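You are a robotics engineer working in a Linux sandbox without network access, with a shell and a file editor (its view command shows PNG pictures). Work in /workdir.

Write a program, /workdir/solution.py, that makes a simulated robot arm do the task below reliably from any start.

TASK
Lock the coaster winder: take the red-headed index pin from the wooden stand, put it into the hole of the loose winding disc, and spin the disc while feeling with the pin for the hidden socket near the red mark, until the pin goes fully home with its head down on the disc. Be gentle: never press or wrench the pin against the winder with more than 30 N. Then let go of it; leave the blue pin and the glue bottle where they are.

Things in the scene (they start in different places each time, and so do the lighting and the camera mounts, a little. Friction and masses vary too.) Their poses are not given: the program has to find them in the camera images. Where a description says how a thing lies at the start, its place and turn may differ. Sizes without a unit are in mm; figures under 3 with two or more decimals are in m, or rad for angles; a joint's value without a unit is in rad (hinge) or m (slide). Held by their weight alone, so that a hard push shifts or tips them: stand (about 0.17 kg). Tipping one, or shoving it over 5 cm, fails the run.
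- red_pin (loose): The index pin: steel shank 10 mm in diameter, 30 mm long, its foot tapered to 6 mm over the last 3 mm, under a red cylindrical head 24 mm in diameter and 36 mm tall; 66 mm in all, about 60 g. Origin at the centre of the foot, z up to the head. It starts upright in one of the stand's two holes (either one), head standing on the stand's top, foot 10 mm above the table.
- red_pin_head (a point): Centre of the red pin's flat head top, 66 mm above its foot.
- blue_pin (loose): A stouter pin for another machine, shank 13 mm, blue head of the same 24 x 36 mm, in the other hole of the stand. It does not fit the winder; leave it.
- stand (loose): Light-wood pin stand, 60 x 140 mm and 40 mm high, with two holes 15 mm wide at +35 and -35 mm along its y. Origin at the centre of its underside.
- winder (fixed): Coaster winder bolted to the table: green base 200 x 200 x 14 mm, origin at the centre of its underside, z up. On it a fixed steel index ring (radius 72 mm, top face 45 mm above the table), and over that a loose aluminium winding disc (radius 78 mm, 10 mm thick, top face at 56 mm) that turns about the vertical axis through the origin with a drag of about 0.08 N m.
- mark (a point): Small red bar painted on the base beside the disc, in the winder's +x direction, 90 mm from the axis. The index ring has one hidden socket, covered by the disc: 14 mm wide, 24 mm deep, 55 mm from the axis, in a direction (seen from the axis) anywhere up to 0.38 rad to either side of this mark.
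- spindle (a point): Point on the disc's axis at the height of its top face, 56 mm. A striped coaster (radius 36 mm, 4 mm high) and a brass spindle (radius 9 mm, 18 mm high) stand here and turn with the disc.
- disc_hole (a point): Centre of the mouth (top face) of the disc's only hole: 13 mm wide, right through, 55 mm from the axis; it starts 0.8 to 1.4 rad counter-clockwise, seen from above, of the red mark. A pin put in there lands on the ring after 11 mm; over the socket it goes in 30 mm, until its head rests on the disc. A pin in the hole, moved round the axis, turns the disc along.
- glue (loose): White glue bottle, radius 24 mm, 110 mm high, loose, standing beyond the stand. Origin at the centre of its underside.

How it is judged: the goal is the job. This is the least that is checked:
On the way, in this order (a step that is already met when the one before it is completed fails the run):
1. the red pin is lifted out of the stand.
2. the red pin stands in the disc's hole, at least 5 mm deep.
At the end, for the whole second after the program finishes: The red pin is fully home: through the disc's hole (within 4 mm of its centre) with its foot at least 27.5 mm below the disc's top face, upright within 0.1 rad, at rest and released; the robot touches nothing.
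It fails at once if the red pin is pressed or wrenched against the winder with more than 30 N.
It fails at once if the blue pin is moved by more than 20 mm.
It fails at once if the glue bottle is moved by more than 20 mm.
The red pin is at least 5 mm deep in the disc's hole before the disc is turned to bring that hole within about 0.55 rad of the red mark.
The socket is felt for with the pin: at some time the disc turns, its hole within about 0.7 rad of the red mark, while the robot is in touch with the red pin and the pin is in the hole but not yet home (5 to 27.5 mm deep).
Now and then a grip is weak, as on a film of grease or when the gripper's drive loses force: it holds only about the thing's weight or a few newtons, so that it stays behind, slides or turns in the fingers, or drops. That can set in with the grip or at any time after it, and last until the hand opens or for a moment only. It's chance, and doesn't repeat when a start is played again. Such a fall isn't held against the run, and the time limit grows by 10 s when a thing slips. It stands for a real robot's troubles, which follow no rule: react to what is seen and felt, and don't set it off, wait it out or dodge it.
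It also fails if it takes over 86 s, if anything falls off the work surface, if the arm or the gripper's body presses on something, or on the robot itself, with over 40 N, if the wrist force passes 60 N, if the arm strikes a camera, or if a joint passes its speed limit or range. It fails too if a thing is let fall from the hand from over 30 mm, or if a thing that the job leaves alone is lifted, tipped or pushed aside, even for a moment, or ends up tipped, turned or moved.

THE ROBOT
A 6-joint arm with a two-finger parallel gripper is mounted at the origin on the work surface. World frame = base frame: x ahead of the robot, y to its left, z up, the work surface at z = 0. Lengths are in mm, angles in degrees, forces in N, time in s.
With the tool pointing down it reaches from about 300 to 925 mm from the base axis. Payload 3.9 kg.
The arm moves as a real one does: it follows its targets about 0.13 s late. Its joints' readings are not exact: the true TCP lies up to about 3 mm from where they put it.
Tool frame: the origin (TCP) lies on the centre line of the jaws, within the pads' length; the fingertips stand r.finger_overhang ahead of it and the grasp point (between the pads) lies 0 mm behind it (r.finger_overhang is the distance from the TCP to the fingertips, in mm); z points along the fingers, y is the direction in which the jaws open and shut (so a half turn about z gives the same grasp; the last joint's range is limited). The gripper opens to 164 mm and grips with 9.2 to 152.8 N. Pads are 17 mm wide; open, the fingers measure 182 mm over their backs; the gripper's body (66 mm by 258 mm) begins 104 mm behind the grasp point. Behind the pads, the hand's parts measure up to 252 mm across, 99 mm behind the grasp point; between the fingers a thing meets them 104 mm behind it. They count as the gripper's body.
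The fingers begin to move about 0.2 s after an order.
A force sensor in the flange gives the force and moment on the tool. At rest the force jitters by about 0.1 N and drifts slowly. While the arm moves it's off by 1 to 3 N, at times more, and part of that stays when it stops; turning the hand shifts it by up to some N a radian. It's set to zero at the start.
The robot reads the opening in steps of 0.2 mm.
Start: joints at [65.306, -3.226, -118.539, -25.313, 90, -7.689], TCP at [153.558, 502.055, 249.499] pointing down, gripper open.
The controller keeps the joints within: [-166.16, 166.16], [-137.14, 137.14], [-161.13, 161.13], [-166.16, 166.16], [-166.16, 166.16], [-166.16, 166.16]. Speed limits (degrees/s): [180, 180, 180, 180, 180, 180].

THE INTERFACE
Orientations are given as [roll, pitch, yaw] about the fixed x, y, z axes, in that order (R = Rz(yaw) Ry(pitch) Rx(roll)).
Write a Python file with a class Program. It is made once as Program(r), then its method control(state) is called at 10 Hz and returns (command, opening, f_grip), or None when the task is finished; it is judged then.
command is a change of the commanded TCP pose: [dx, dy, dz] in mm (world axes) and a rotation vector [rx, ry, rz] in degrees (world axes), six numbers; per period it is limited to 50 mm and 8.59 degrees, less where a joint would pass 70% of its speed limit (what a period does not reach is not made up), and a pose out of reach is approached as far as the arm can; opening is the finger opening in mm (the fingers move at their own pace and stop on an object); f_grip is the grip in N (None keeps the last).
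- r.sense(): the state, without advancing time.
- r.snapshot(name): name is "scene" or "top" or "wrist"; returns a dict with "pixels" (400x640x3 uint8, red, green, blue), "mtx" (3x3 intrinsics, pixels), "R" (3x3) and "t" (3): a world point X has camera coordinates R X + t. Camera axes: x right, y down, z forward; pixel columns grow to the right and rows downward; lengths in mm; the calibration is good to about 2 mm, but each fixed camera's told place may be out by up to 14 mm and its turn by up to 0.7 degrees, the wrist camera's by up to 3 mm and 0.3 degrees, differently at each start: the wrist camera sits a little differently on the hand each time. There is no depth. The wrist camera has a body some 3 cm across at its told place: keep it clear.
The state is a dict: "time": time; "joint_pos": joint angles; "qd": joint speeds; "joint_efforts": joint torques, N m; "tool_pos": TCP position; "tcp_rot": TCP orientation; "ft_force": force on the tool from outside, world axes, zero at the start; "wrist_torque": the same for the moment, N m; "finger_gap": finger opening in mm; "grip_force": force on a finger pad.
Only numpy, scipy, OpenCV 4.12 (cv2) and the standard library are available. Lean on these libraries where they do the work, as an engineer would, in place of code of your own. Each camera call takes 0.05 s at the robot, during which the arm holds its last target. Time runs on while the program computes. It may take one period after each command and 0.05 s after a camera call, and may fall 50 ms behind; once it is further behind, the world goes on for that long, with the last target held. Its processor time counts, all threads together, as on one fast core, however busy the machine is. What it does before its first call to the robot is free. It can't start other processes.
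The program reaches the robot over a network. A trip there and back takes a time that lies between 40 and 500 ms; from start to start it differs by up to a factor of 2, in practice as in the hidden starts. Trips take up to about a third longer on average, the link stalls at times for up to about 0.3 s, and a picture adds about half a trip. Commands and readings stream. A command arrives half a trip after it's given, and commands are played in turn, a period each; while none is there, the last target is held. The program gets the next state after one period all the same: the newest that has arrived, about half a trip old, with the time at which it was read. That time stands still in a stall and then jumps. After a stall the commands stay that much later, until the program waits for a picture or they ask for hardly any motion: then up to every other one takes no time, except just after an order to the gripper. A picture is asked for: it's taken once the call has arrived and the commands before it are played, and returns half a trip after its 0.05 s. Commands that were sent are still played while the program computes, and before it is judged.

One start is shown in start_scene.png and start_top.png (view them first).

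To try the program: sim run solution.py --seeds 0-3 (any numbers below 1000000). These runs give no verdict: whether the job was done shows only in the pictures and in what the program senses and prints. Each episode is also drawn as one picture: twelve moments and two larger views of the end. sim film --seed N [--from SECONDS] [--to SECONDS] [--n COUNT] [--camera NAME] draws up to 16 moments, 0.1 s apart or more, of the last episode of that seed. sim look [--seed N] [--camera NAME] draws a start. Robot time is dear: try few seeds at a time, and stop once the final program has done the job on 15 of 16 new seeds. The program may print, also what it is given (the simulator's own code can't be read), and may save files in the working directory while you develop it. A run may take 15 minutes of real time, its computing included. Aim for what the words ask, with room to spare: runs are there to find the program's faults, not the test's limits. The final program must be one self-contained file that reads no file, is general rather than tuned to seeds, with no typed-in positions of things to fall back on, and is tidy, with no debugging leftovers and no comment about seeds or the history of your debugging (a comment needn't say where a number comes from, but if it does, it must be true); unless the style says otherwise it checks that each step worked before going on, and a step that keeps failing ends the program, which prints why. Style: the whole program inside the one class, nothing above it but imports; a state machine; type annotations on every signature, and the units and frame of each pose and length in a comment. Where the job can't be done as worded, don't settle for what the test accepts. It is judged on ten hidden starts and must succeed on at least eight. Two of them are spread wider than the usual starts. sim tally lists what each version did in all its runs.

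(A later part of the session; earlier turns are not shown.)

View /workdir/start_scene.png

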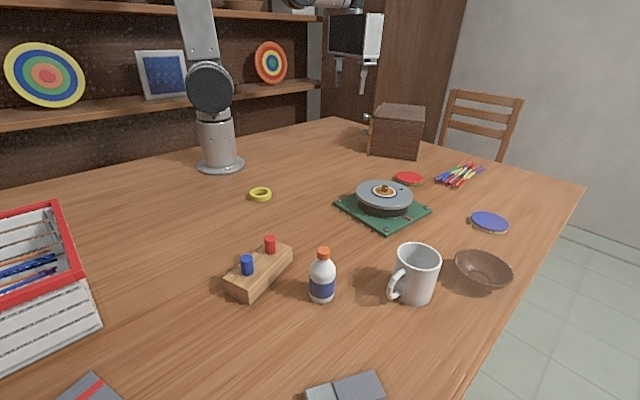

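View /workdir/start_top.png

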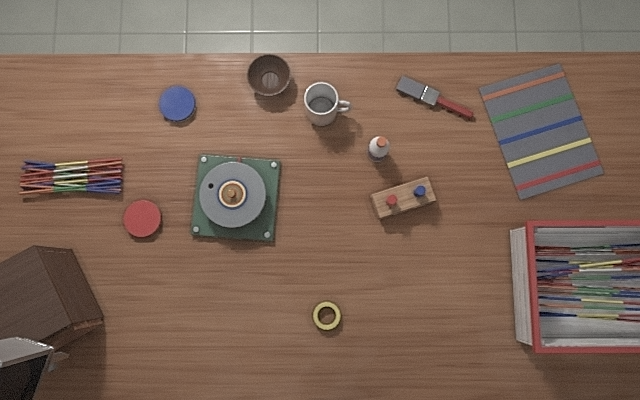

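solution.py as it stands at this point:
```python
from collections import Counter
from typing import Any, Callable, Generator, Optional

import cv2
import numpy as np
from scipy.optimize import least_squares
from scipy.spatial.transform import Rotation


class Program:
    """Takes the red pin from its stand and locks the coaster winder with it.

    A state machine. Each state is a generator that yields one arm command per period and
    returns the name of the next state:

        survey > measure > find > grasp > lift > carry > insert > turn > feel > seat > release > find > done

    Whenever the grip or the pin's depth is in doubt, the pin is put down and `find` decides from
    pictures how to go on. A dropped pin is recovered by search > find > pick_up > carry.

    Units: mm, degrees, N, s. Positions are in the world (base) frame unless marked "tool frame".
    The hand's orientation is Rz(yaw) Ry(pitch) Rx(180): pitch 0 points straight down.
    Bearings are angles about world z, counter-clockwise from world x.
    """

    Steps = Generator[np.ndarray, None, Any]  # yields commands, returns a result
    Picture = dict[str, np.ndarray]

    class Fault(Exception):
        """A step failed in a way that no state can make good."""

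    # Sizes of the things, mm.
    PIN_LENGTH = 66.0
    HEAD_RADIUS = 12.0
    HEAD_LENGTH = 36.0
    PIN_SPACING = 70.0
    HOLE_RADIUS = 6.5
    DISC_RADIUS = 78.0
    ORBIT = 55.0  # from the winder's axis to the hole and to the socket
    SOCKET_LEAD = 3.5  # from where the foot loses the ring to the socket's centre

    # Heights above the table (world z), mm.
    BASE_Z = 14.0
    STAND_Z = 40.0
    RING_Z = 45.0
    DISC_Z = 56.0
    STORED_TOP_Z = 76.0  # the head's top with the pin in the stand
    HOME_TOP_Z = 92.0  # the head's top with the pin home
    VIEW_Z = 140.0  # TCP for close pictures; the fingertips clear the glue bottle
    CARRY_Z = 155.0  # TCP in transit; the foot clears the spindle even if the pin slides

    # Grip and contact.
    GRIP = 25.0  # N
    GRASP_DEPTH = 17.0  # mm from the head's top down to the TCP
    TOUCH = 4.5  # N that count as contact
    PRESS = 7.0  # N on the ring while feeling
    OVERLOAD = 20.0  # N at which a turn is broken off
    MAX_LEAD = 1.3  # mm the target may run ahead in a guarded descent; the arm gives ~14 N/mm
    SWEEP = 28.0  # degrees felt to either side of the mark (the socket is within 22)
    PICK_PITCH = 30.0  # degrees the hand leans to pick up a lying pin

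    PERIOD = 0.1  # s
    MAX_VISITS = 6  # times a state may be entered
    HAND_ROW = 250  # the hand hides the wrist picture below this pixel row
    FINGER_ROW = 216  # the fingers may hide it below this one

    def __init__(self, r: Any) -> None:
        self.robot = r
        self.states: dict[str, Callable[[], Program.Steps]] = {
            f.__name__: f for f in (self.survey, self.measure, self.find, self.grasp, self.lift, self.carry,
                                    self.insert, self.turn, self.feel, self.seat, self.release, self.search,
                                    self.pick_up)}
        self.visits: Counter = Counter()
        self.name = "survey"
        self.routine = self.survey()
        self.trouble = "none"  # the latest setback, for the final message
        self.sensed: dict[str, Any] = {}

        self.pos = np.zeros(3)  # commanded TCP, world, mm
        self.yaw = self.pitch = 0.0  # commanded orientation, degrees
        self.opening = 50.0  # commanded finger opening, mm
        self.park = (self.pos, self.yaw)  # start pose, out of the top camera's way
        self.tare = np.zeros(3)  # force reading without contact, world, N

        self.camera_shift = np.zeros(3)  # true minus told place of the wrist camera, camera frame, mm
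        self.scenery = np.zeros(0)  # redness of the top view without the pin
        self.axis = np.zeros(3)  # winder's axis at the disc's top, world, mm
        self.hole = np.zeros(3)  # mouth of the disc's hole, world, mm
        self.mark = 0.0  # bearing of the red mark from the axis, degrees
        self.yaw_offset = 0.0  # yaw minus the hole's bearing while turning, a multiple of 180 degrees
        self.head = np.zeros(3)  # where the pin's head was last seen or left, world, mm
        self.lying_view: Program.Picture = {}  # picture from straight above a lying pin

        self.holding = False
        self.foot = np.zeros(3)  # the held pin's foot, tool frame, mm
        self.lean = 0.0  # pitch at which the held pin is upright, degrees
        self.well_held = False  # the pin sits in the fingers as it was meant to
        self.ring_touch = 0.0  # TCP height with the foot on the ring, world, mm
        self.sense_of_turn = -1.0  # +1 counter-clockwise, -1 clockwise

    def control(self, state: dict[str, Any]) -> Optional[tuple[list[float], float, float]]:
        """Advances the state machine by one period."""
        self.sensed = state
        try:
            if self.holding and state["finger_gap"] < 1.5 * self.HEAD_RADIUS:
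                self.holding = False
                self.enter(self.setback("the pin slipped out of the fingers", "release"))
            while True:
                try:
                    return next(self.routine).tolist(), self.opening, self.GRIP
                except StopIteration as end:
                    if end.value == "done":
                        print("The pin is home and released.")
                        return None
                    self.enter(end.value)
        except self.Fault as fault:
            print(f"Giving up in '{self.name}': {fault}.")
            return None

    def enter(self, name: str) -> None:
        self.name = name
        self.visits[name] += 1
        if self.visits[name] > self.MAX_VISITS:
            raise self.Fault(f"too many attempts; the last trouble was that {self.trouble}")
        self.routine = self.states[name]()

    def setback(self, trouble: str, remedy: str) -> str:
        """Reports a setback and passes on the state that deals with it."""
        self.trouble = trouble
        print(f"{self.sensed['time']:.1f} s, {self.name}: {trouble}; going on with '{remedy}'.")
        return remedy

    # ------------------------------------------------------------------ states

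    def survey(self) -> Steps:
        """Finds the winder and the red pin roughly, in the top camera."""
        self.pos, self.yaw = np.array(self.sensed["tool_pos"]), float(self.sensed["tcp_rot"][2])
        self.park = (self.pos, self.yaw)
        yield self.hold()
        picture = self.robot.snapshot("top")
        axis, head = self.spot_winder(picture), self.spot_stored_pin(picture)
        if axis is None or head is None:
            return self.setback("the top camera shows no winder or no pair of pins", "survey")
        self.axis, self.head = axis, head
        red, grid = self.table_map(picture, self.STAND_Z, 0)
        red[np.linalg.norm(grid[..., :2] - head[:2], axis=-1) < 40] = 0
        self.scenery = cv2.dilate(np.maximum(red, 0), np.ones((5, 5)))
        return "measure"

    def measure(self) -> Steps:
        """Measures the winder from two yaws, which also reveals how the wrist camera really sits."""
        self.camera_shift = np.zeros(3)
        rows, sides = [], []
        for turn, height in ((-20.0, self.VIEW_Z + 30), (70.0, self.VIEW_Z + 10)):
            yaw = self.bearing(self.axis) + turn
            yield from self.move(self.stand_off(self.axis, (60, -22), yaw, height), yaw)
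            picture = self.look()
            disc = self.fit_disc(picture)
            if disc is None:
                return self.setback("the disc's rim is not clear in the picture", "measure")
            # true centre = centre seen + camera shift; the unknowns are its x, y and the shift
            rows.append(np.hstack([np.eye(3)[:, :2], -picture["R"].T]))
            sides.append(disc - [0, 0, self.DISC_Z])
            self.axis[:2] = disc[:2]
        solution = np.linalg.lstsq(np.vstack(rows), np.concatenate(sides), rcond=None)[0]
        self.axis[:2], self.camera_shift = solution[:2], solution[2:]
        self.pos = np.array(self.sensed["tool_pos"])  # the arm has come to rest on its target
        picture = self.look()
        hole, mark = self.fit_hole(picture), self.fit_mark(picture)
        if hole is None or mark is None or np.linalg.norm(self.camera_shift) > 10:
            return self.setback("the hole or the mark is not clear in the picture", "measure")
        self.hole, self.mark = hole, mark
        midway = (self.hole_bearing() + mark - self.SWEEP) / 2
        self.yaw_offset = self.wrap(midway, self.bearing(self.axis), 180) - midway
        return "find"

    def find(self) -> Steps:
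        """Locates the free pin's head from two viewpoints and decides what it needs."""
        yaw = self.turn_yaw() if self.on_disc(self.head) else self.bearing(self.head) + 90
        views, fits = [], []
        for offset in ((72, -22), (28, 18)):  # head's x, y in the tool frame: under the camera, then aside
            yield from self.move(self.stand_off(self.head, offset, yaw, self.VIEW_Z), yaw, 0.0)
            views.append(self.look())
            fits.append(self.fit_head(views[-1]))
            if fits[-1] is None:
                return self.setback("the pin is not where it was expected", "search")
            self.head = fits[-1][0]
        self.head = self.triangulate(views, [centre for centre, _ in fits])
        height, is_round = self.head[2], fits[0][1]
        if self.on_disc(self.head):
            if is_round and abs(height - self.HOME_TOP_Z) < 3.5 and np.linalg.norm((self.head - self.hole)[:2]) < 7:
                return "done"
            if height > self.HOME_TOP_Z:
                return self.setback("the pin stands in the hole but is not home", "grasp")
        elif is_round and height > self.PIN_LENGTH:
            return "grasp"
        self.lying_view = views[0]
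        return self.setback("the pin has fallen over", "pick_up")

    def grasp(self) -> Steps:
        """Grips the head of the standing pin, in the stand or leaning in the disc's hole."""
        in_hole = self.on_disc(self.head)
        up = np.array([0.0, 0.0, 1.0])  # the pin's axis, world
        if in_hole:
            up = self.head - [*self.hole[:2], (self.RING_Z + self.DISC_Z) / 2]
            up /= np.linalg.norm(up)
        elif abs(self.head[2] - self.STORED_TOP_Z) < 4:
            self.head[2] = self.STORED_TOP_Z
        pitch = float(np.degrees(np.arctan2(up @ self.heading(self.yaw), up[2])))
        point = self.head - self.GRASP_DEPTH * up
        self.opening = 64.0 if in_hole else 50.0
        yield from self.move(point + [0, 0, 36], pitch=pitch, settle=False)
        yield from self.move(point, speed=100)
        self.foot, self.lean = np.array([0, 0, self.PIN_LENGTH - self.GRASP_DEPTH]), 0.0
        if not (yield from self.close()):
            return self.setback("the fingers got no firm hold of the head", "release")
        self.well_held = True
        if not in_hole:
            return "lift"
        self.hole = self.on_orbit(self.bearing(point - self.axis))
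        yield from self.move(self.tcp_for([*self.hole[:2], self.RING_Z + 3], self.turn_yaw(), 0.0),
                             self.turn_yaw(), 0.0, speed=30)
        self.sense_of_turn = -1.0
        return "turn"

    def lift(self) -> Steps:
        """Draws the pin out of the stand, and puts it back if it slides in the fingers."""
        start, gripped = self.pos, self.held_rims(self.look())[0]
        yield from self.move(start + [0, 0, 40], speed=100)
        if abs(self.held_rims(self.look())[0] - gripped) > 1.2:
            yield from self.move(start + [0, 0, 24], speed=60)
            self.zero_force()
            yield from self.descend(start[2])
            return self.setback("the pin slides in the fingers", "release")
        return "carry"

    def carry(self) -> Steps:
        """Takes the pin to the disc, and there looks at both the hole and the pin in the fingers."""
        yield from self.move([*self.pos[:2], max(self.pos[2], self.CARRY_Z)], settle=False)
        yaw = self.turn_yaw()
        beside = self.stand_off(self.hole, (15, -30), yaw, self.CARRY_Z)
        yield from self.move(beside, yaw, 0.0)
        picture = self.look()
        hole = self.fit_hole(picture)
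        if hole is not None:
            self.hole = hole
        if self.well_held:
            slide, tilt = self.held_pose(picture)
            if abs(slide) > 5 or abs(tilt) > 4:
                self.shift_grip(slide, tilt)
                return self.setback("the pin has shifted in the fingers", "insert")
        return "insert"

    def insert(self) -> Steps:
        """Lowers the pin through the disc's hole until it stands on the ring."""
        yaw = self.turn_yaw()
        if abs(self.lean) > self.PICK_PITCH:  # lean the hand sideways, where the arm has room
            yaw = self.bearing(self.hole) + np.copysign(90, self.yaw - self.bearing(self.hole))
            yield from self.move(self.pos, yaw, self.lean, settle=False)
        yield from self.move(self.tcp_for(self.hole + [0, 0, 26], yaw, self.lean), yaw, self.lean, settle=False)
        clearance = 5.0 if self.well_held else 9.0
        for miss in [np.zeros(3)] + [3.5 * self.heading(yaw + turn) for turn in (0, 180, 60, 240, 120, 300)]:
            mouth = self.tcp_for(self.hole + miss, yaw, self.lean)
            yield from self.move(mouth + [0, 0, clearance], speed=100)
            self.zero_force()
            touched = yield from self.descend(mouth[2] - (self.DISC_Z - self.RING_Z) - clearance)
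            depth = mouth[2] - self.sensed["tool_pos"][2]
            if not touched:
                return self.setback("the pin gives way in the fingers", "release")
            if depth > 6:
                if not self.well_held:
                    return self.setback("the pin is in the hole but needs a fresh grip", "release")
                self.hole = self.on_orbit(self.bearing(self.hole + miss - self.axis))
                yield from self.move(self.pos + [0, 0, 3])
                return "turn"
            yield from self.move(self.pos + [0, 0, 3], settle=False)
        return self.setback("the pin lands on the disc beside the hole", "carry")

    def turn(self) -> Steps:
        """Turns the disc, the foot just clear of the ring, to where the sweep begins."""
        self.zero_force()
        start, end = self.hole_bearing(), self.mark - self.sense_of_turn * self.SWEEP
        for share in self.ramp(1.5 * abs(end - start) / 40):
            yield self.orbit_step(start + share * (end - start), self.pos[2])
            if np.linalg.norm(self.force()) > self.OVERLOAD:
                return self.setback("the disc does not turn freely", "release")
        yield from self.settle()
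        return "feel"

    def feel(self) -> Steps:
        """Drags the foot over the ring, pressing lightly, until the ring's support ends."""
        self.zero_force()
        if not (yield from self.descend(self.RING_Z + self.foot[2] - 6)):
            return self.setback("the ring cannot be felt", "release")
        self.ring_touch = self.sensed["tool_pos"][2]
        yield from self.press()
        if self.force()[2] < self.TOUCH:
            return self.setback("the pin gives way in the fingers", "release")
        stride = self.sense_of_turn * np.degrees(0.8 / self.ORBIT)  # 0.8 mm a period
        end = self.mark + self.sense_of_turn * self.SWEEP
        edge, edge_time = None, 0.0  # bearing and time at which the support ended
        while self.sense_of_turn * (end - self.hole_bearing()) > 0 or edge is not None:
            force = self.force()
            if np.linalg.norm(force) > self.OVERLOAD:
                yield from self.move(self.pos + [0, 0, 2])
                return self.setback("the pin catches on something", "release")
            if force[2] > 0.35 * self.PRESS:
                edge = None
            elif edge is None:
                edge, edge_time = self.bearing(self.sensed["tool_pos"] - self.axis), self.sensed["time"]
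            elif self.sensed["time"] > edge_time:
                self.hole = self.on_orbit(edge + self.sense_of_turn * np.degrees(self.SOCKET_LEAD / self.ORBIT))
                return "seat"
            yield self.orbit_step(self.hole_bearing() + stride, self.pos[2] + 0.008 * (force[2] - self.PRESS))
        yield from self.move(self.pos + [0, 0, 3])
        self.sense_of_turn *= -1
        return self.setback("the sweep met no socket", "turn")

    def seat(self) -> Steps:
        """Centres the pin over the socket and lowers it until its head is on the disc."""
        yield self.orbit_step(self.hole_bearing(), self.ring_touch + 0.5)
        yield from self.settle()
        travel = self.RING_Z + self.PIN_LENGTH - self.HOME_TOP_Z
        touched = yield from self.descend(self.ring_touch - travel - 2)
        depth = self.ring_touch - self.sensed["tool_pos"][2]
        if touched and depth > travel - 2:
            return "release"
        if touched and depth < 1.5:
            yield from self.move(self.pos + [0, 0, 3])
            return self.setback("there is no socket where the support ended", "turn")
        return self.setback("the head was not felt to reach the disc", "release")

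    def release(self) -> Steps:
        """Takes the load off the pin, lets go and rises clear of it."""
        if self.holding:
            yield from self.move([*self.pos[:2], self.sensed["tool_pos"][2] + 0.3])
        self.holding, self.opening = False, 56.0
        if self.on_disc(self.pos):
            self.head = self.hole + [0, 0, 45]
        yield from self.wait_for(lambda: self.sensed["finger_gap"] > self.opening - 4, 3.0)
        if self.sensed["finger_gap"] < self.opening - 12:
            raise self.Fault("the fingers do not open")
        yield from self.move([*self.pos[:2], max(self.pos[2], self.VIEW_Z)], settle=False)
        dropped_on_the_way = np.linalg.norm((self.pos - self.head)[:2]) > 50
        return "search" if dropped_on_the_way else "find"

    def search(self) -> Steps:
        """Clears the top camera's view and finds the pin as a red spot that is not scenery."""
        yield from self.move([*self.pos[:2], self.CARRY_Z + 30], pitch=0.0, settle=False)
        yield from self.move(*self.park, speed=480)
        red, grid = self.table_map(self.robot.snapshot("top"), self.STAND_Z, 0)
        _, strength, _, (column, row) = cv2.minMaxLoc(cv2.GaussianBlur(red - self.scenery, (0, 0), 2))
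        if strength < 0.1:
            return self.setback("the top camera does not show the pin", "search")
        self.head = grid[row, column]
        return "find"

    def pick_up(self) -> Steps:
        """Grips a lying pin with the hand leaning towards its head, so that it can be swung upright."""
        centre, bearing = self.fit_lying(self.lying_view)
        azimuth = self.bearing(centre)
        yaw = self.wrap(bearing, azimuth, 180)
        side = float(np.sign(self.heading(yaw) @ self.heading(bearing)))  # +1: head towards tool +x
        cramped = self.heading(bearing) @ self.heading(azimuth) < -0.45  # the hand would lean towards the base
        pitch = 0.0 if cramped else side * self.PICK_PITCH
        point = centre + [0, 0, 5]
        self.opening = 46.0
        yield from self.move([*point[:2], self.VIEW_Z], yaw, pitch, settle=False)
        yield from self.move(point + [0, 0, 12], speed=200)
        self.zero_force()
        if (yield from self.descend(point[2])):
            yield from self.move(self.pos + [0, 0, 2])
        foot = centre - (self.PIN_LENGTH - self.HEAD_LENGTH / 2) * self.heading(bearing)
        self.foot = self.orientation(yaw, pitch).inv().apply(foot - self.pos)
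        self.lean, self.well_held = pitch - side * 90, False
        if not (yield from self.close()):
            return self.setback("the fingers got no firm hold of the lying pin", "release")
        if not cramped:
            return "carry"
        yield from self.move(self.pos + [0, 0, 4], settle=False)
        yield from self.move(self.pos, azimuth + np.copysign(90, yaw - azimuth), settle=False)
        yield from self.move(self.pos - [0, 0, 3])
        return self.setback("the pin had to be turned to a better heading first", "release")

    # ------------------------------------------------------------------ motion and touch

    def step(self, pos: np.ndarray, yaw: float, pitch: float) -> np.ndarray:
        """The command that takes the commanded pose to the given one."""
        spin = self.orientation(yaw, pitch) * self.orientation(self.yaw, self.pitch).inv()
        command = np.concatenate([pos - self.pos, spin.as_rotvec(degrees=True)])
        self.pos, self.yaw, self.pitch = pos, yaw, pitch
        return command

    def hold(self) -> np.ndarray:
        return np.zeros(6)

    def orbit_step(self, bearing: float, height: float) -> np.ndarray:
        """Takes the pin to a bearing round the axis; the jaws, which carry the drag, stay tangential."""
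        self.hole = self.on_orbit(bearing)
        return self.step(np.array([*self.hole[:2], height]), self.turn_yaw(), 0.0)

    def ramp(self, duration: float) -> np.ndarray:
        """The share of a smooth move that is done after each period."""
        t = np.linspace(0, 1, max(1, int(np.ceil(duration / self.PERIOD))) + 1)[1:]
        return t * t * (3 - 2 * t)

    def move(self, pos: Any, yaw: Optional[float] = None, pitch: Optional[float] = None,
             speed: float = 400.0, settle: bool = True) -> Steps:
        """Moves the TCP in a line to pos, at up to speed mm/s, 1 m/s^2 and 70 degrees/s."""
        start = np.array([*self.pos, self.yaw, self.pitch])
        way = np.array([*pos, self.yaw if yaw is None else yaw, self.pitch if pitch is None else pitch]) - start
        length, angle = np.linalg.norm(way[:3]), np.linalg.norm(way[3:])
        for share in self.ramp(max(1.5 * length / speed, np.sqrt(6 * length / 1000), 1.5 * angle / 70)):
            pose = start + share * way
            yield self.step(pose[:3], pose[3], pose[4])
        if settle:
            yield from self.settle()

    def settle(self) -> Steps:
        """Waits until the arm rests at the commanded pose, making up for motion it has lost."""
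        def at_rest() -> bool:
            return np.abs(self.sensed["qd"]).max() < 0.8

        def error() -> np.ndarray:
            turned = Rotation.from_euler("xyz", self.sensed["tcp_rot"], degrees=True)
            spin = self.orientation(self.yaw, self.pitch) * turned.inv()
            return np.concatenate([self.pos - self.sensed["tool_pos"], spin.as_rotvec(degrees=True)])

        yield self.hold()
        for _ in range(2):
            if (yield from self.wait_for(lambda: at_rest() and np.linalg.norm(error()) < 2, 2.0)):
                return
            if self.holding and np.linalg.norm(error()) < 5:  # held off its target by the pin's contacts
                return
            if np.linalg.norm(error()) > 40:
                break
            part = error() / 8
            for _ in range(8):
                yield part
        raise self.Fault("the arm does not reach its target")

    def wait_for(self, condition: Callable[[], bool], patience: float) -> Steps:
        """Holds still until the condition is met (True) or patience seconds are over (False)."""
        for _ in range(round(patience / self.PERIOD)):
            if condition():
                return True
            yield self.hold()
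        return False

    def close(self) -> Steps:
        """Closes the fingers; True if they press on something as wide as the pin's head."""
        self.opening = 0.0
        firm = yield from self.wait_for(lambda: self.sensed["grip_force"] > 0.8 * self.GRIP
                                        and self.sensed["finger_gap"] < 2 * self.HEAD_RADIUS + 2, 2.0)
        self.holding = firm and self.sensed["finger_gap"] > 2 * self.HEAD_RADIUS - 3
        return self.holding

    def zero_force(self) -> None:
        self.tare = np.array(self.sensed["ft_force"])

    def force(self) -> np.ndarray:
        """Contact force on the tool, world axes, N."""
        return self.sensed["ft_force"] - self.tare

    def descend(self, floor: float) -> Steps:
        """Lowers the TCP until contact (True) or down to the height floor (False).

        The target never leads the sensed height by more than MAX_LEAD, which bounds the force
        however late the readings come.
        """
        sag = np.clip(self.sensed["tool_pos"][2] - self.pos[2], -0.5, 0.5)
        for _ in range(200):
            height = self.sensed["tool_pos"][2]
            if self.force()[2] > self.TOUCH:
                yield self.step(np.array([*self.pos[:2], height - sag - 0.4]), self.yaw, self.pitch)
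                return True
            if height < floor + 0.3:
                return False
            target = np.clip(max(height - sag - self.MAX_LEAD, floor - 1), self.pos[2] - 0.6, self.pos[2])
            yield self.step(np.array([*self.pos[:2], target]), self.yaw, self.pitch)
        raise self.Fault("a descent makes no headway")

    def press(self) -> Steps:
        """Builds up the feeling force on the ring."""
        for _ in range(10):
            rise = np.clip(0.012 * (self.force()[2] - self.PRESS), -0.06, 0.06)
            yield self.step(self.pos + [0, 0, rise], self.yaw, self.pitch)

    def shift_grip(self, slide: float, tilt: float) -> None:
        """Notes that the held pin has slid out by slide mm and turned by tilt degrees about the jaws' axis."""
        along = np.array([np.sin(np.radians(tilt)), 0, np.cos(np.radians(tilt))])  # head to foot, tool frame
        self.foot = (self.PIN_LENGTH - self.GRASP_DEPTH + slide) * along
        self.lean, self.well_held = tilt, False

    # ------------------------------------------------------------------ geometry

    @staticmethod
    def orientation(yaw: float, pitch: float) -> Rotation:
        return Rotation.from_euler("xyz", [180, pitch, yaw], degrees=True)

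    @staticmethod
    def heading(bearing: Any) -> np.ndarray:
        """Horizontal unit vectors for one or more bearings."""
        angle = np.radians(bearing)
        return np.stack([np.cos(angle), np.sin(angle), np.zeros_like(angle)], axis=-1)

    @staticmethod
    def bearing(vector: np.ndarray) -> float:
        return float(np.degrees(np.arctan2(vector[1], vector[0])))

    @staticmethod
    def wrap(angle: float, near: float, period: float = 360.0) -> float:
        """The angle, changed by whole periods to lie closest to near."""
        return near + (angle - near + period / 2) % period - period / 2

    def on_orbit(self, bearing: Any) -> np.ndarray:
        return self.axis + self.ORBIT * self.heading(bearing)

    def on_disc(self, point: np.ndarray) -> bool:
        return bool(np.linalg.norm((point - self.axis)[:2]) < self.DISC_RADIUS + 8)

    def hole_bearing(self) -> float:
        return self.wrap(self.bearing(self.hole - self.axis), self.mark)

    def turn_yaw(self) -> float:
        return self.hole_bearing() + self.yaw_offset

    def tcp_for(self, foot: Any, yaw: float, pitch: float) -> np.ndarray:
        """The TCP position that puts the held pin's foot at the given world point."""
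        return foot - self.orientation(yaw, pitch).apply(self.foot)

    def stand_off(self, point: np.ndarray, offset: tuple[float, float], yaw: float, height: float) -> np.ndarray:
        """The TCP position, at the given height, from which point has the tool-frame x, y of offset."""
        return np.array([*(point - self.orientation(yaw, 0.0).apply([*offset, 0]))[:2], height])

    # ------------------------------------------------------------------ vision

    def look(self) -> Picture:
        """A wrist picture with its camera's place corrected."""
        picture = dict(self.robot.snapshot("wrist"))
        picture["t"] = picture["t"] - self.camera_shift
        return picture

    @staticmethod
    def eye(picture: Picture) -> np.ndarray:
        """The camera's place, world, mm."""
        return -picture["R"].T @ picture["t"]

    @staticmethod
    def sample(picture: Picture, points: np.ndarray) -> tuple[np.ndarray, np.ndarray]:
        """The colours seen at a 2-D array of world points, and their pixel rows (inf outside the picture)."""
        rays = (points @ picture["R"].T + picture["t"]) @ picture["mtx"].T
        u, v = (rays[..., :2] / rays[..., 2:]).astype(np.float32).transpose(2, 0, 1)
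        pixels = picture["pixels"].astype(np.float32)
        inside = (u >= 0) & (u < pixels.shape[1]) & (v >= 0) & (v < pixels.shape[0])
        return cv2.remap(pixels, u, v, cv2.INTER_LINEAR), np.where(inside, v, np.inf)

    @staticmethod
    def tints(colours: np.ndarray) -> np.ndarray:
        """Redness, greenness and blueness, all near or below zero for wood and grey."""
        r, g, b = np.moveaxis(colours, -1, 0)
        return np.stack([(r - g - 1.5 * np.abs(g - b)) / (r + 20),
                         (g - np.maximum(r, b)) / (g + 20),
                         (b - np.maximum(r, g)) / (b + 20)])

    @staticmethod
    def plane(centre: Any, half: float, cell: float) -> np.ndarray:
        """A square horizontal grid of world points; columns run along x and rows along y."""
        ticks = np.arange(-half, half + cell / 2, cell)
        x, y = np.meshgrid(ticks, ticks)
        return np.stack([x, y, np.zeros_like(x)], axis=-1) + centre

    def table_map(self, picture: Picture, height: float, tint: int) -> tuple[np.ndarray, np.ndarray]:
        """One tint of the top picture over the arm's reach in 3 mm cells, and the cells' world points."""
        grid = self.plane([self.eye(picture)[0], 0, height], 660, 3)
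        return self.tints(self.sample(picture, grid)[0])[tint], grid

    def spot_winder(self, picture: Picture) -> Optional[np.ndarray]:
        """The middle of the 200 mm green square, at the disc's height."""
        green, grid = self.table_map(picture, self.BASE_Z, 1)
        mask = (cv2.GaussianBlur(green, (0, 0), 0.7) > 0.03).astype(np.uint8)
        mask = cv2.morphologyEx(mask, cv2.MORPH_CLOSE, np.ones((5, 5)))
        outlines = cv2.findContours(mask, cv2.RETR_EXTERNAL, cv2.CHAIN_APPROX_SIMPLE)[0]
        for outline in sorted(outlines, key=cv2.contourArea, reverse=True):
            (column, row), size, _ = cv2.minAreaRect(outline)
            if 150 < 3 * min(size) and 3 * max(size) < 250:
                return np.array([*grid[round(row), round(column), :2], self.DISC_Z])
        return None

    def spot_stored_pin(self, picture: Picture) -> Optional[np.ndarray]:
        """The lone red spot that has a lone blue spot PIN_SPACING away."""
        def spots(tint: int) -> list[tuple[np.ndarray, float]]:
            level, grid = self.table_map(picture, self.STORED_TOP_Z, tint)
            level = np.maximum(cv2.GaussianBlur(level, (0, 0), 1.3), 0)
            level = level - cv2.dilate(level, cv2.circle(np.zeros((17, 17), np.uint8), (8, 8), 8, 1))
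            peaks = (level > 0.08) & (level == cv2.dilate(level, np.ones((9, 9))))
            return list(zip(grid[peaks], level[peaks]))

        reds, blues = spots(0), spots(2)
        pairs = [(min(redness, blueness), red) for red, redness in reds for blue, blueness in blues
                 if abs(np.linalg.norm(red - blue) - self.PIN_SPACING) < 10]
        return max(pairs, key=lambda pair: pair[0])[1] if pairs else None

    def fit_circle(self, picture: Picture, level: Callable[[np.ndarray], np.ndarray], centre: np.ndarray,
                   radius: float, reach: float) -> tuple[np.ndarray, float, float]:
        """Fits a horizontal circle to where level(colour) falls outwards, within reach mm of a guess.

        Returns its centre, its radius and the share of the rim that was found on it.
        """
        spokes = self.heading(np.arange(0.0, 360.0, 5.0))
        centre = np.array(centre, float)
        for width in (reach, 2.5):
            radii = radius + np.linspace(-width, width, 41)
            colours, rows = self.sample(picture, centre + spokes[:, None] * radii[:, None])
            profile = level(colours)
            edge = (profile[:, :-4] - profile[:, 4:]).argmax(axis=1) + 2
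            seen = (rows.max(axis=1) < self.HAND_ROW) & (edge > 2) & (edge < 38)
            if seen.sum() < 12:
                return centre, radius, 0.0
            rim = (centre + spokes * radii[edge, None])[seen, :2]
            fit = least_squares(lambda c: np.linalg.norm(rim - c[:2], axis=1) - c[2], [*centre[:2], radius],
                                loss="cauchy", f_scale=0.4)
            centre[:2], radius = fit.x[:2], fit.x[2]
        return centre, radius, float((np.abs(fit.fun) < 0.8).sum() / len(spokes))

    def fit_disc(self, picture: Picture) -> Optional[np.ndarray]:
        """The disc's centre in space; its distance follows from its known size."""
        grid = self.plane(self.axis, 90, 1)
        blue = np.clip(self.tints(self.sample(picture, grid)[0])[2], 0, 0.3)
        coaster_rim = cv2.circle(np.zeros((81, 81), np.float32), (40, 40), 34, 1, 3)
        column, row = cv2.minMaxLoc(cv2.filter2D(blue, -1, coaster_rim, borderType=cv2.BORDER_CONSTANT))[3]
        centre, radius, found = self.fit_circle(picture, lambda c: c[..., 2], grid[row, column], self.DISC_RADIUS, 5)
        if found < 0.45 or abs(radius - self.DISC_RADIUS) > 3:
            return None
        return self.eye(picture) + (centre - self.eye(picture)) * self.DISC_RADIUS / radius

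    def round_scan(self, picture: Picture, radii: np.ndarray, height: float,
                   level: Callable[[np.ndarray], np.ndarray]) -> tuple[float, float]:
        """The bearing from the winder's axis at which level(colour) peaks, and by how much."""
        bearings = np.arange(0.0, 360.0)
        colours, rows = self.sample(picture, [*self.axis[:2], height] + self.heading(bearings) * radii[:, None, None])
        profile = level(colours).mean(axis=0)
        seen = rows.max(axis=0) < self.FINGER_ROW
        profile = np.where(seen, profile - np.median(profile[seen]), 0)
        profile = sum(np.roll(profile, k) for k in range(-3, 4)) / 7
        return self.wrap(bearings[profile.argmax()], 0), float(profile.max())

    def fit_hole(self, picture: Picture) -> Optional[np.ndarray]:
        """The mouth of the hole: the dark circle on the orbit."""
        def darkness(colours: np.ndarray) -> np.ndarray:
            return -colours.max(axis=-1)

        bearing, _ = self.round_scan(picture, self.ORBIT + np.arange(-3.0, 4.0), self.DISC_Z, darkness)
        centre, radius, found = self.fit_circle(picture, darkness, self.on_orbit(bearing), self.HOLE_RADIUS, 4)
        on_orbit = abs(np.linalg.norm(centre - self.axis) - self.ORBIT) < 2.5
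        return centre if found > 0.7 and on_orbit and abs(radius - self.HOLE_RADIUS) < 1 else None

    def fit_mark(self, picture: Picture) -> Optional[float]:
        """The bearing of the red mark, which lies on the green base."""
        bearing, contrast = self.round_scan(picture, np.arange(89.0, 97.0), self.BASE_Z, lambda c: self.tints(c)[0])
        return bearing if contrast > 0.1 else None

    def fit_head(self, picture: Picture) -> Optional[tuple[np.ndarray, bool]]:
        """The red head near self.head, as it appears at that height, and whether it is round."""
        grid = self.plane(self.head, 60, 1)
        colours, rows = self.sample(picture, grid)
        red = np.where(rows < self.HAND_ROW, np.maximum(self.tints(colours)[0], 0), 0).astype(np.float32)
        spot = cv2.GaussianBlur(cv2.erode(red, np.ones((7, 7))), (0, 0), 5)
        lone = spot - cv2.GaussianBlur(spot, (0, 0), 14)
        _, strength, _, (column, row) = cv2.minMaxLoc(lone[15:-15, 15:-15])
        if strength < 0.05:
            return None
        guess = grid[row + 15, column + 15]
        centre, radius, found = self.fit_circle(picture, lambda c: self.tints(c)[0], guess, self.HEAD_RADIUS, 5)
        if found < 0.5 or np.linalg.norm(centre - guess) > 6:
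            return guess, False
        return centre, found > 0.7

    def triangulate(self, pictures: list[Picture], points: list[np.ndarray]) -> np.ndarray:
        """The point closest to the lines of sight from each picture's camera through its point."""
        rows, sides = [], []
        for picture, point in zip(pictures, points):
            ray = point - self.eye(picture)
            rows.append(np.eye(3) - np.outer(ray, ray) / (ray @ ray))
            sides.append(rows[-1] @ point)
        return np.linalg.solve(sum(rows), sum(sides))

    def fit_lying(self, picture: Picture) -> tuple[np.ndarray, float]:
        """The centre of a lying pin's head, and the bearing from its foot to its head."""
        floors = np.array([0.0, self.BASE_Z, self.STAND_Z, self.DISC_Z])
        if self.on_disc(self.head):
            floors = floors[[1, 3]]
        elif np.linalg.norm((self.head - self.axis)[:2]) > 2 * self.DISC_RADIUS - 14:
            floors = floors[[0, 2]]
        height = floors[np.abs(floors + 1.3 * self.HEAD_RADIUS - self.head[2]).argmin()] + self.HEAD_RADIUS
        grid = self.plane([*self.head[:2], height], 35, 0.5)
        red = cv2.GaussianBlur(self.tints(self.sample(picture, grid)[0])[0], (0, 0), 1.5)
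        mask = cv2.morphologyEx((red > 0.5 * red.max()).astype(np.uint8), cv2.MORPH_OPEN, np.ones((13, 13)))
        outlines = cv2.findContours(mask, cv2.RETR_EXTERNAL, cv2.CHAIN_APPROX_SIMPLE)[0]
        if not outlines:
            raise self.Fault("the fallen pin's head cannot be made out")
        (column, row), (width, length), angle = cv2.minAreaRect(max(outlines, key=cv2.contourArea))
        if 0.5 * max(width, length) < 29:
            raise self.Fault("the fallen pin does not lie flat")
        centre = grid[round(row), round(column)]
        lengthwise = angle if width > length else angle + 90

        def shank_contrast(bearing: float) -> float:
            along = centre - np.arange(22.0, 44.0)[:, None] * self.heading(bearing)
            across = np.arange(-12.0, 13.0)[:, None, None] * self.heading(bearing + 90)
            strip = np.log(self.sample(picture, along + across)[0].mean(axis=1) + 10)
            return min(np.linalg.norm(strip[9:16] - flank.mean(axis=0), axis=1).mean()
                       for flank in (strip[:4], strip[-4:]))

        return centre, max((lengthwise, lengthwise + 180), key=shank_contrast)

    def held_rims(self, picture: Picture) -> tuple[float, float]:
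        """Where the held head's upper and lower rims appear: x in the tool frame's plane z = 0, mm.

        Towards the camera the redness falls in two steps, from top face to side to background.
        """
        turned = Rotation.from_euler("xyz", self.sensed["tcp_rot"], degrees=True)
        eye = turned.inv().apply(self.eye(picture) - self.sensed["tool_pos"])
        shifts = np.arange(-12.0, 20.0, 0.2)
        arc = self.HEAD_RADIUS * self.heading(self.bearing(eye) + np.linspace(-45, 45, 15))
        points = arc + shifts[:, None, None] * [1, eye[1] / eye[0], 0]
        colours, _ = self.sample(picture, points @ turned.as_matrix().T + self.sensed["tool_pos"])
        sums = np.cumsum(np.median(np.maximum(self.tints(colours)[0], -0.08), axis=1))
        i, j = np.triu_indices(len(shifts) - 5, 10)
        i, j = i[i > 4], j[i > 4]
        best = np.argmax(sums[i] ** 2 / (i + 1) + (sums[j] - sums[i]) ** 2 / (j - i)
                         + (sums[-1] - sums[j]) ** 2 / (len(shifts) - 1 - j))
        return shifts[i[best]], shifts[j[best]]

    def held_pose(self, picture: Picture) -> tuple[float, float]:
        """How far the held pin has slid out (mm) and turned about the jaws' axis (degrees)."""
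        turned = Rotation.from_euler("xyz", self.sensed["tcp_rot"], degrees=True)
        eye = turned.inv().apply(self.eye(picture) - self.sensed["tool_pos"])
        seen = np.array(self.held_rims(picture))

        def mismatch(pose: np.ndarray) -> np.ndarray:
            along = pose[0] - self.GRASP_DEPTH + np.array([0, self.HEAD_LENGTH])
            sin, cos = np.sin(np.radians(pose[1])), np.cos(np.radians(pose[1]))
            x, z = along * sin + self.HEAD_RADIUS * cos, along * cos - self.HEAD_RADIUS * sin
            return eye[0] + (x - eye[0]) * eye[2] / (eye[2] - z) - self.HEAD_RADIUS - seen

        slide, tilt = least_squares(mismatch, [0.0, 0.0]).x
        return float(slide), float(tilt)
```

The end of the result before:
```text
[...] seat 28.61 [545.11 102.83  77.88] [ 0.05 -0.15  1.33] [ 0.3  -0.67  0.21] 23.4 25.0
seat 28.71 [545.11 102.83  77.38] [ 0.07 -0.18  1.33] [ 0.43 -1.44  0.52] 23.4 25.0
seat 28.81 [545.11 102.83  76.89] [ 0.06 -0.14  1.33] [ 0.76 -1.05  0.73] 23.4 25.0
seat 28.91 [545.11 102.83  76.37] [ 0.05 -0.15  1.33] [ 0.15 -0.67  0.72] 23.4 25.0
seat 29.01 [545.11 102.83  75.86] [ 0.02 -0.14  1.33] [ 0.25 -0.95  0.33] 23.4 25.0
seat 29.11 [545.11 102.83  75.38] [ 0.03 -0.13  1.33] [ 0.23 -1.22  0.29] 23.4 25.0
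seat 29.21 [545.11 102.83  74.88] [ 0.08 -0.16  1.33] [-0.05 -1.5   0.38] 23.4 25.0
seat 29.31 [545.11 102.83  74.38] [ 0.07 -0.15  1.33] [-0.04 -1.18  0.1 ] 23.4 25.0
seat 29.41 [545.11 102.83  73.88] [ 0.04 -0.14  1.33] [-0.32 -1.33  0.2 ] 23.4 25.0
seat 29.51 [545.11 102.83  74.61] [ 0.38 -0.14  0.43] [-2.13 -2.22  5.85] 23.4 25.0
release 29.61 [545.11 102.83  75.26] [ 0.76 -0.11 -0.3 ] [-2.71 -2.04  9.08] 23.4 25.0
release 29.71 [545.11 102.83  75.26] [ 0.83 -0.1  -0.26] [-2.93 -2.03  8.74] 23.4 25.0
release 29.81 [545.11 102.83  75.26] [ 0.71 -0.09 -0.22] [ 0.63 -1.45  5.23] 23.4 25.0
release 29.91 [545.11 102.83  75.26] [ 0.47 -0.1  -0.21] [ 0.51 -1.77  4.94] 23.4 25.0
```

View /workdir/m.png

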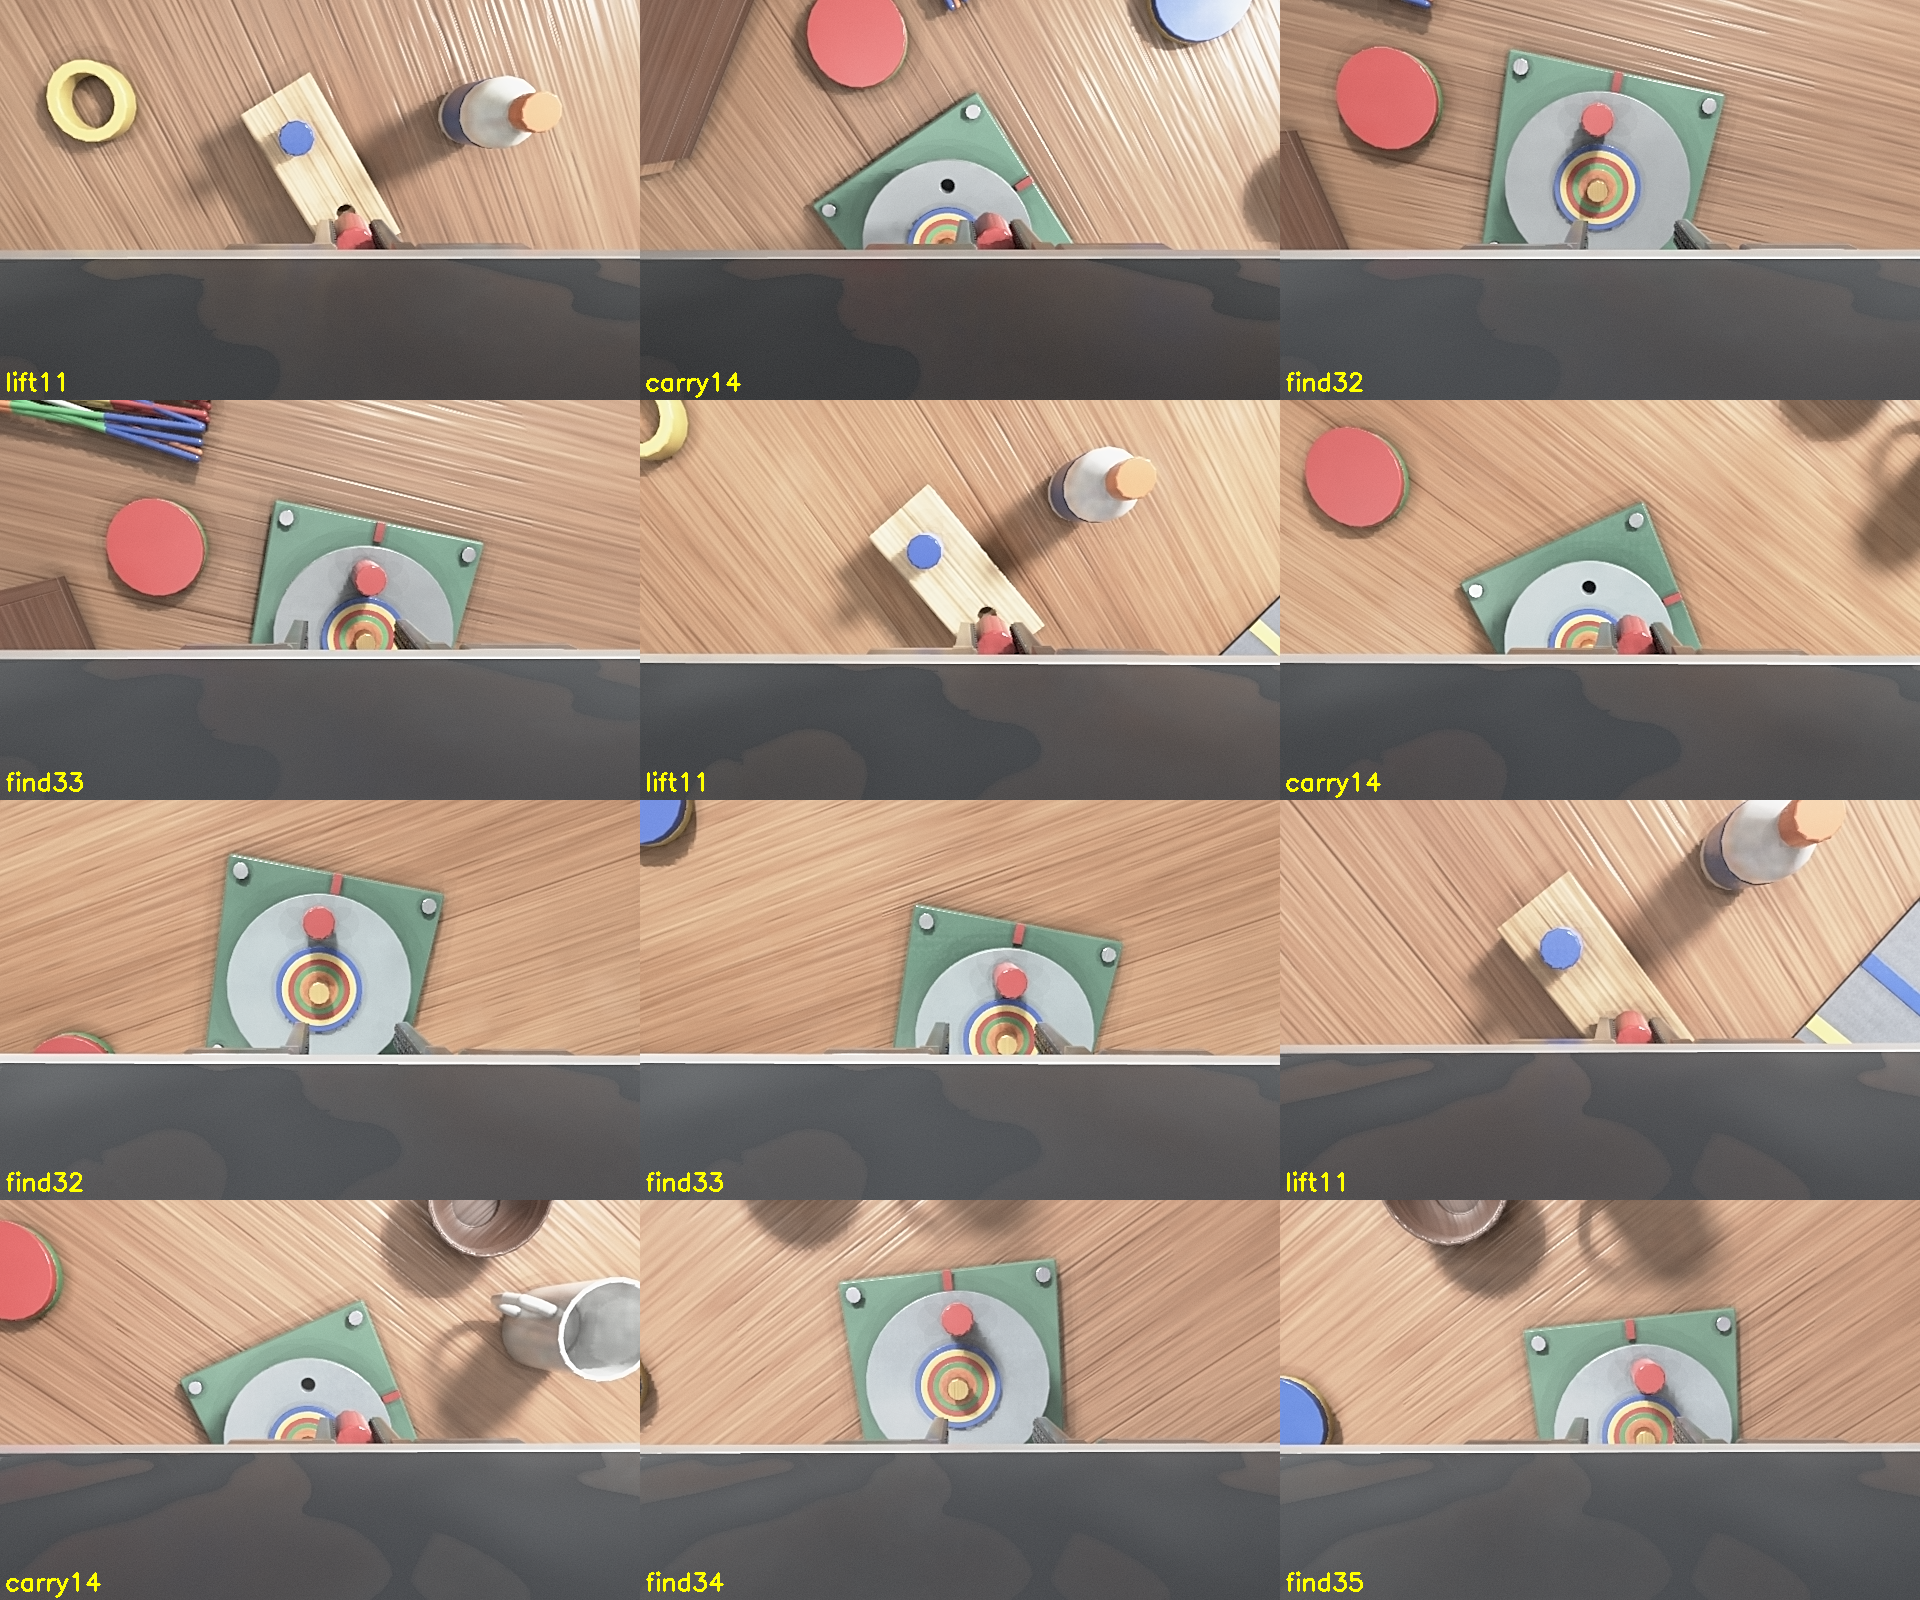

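```bash
cd /workdir; python3 - <<'E'
s=open('solution.py').read()
s=s.replace("HAND_ROW = 250","HAND_ROW = 240")
s=s.replace("np.arange(-12.0, 20.0, 0.2)","np.arange(-11.0, 20.0, 0.2)")
s=s.replace("seen = np.array(self.held_rims(picture))","seen = np.array(self.held_rims(picture)) + [-0.6, 0.6]  # blur makes the side look shorter")
open('solution.py','w').write(s)
E
cat > mk.sh <<'E'
# mk.sh state ticks_in opening nticks
cat solution.py dbg_tail.py > dbg.py
[ -n "$1" ] && cat >> dbg.py <<F
class Inj(Dbg):
    k=0
    def inject(s,out):
        if s.name=='$1' or s.k>$2: s.k+=1
        if out[1]>0 and s.k>$2: s.k=99999
        if $2<s.k<=$2+$4: return out[0],$3,9.2
        return out
Program=Inj
F
true
E
bash mk.sh carry 13 30 5; sim run dbg.py --seeds 2; bash mk.sh feel 20 23.6 999; sim run dbg.py --seeds 3
```

```text
seed 2: ran (59.8 s, 0.05 s of it while the program computed)
  peaks (forces smoothed over 0.04 s; joint_speed as a share of its limit): {'wrist_N': 13.76, 'joint_speed': 0.56}
  printed:
     tri [ 461.61 -324.95   75.02] dhole [ -75.57 -479.07]
    13.6 s, carry: the pin slipped out of the fingers; going on with 'release'.
    15.3 s, find: the pin is not where it was expected; going on with 'search'.
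     tri [459.18   1.42  12.81] dhole [ -78.  -152.7]
    22.3 s, find: the pin has fallen over; going on with 'pick_up'.
     lying (array([459.68,   2.42,  12.  ]), 45.0)
    36.6 s, insert: the pin is in the hole but needs a fresh grip; going on with 'release'.
     tri [536.88 155.13 109.27] dhole [0.11 0.52]
    41.2 s, find: the pin stands in the hole but is not home; going on with 'grasp'.
     tri [545.39 103.18  92.46] dhole [0.28 0.49]
    The pin is home and released.
    measure@0.1 (77.8 0.97) (77.9 0.99) (6.2 1.00) find@4.9 (11.3 0.97) (11.3 0.93) grasp@8.2 lift@10.3 rims[-4.8  3.8] rims[-4.2  3.6] carry@11.3 release@13.6 find@14.4 search@15.3 find@18.2 (10.6 0.46) (11.4 0.40) pick_up@22.3 carry@27.5 (6.1 0.82) insert@29.9 release@36.6 find@37.9 (11.8 0.96) (11.8 0.90) grasp@41.2 turn@43.9 feel@45.6 seat@50.2 release@55.0 find@56.4 (11.1 0.94) (11.4 0.83)
    shift [-0.54 -3.06 -1.4 ] mark -30.0 sock 10.5 ring 92.2 {'insert': 6.2, 'turn': 3.7, 'feel': 11.8, 'seat': 4.9} _179921861561.pk
seed 2 drawn, picture: /workdir/pics/film_10_2.png
1 run
seed 3: ran (34.32 s)
  peaks (forces smoothed over 0.04 s; joint_speed as a share of its limit): {'wrist_N': 11.79, 'joint_speed': 0.39}
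  printed:
     tri [ 458.43 -199.39   74.89] dhole [ -42.82 -550.79]
     held [ 0.45 -0.02]
     tri [525.32 316.37  91.52] dhole [-0.2   0.25]
    The pin is home and released.
    measure@0.1 (78.1 1.00) (78.1 0.99) (6.4 0.99) find@4.4 (11.4 0.97) (11.3 0.92) grasp@8.2 lift@10.3 rims[-5.   3.6] rims[-4.8  4. ] carry@11.3 (6.2 0.89) rims[-4.4  4.4] insert@14.3 turn@19.4 feel@20.8 seat@24.6 release@29.5 find@30.9 (11.2 0.89) (11.4 0.88)
    shift [ 0.92 -1.31  0.13] mark 1.0 sock 10.8 ring 94.3 {'insert': 9.5, 'turn': 2.6, 'feel': 11.4, 'seat': 9.2} _179921867105.pk
seed 3 drawn, picture: /workdir/pics/film_11_3.png
1 run
```

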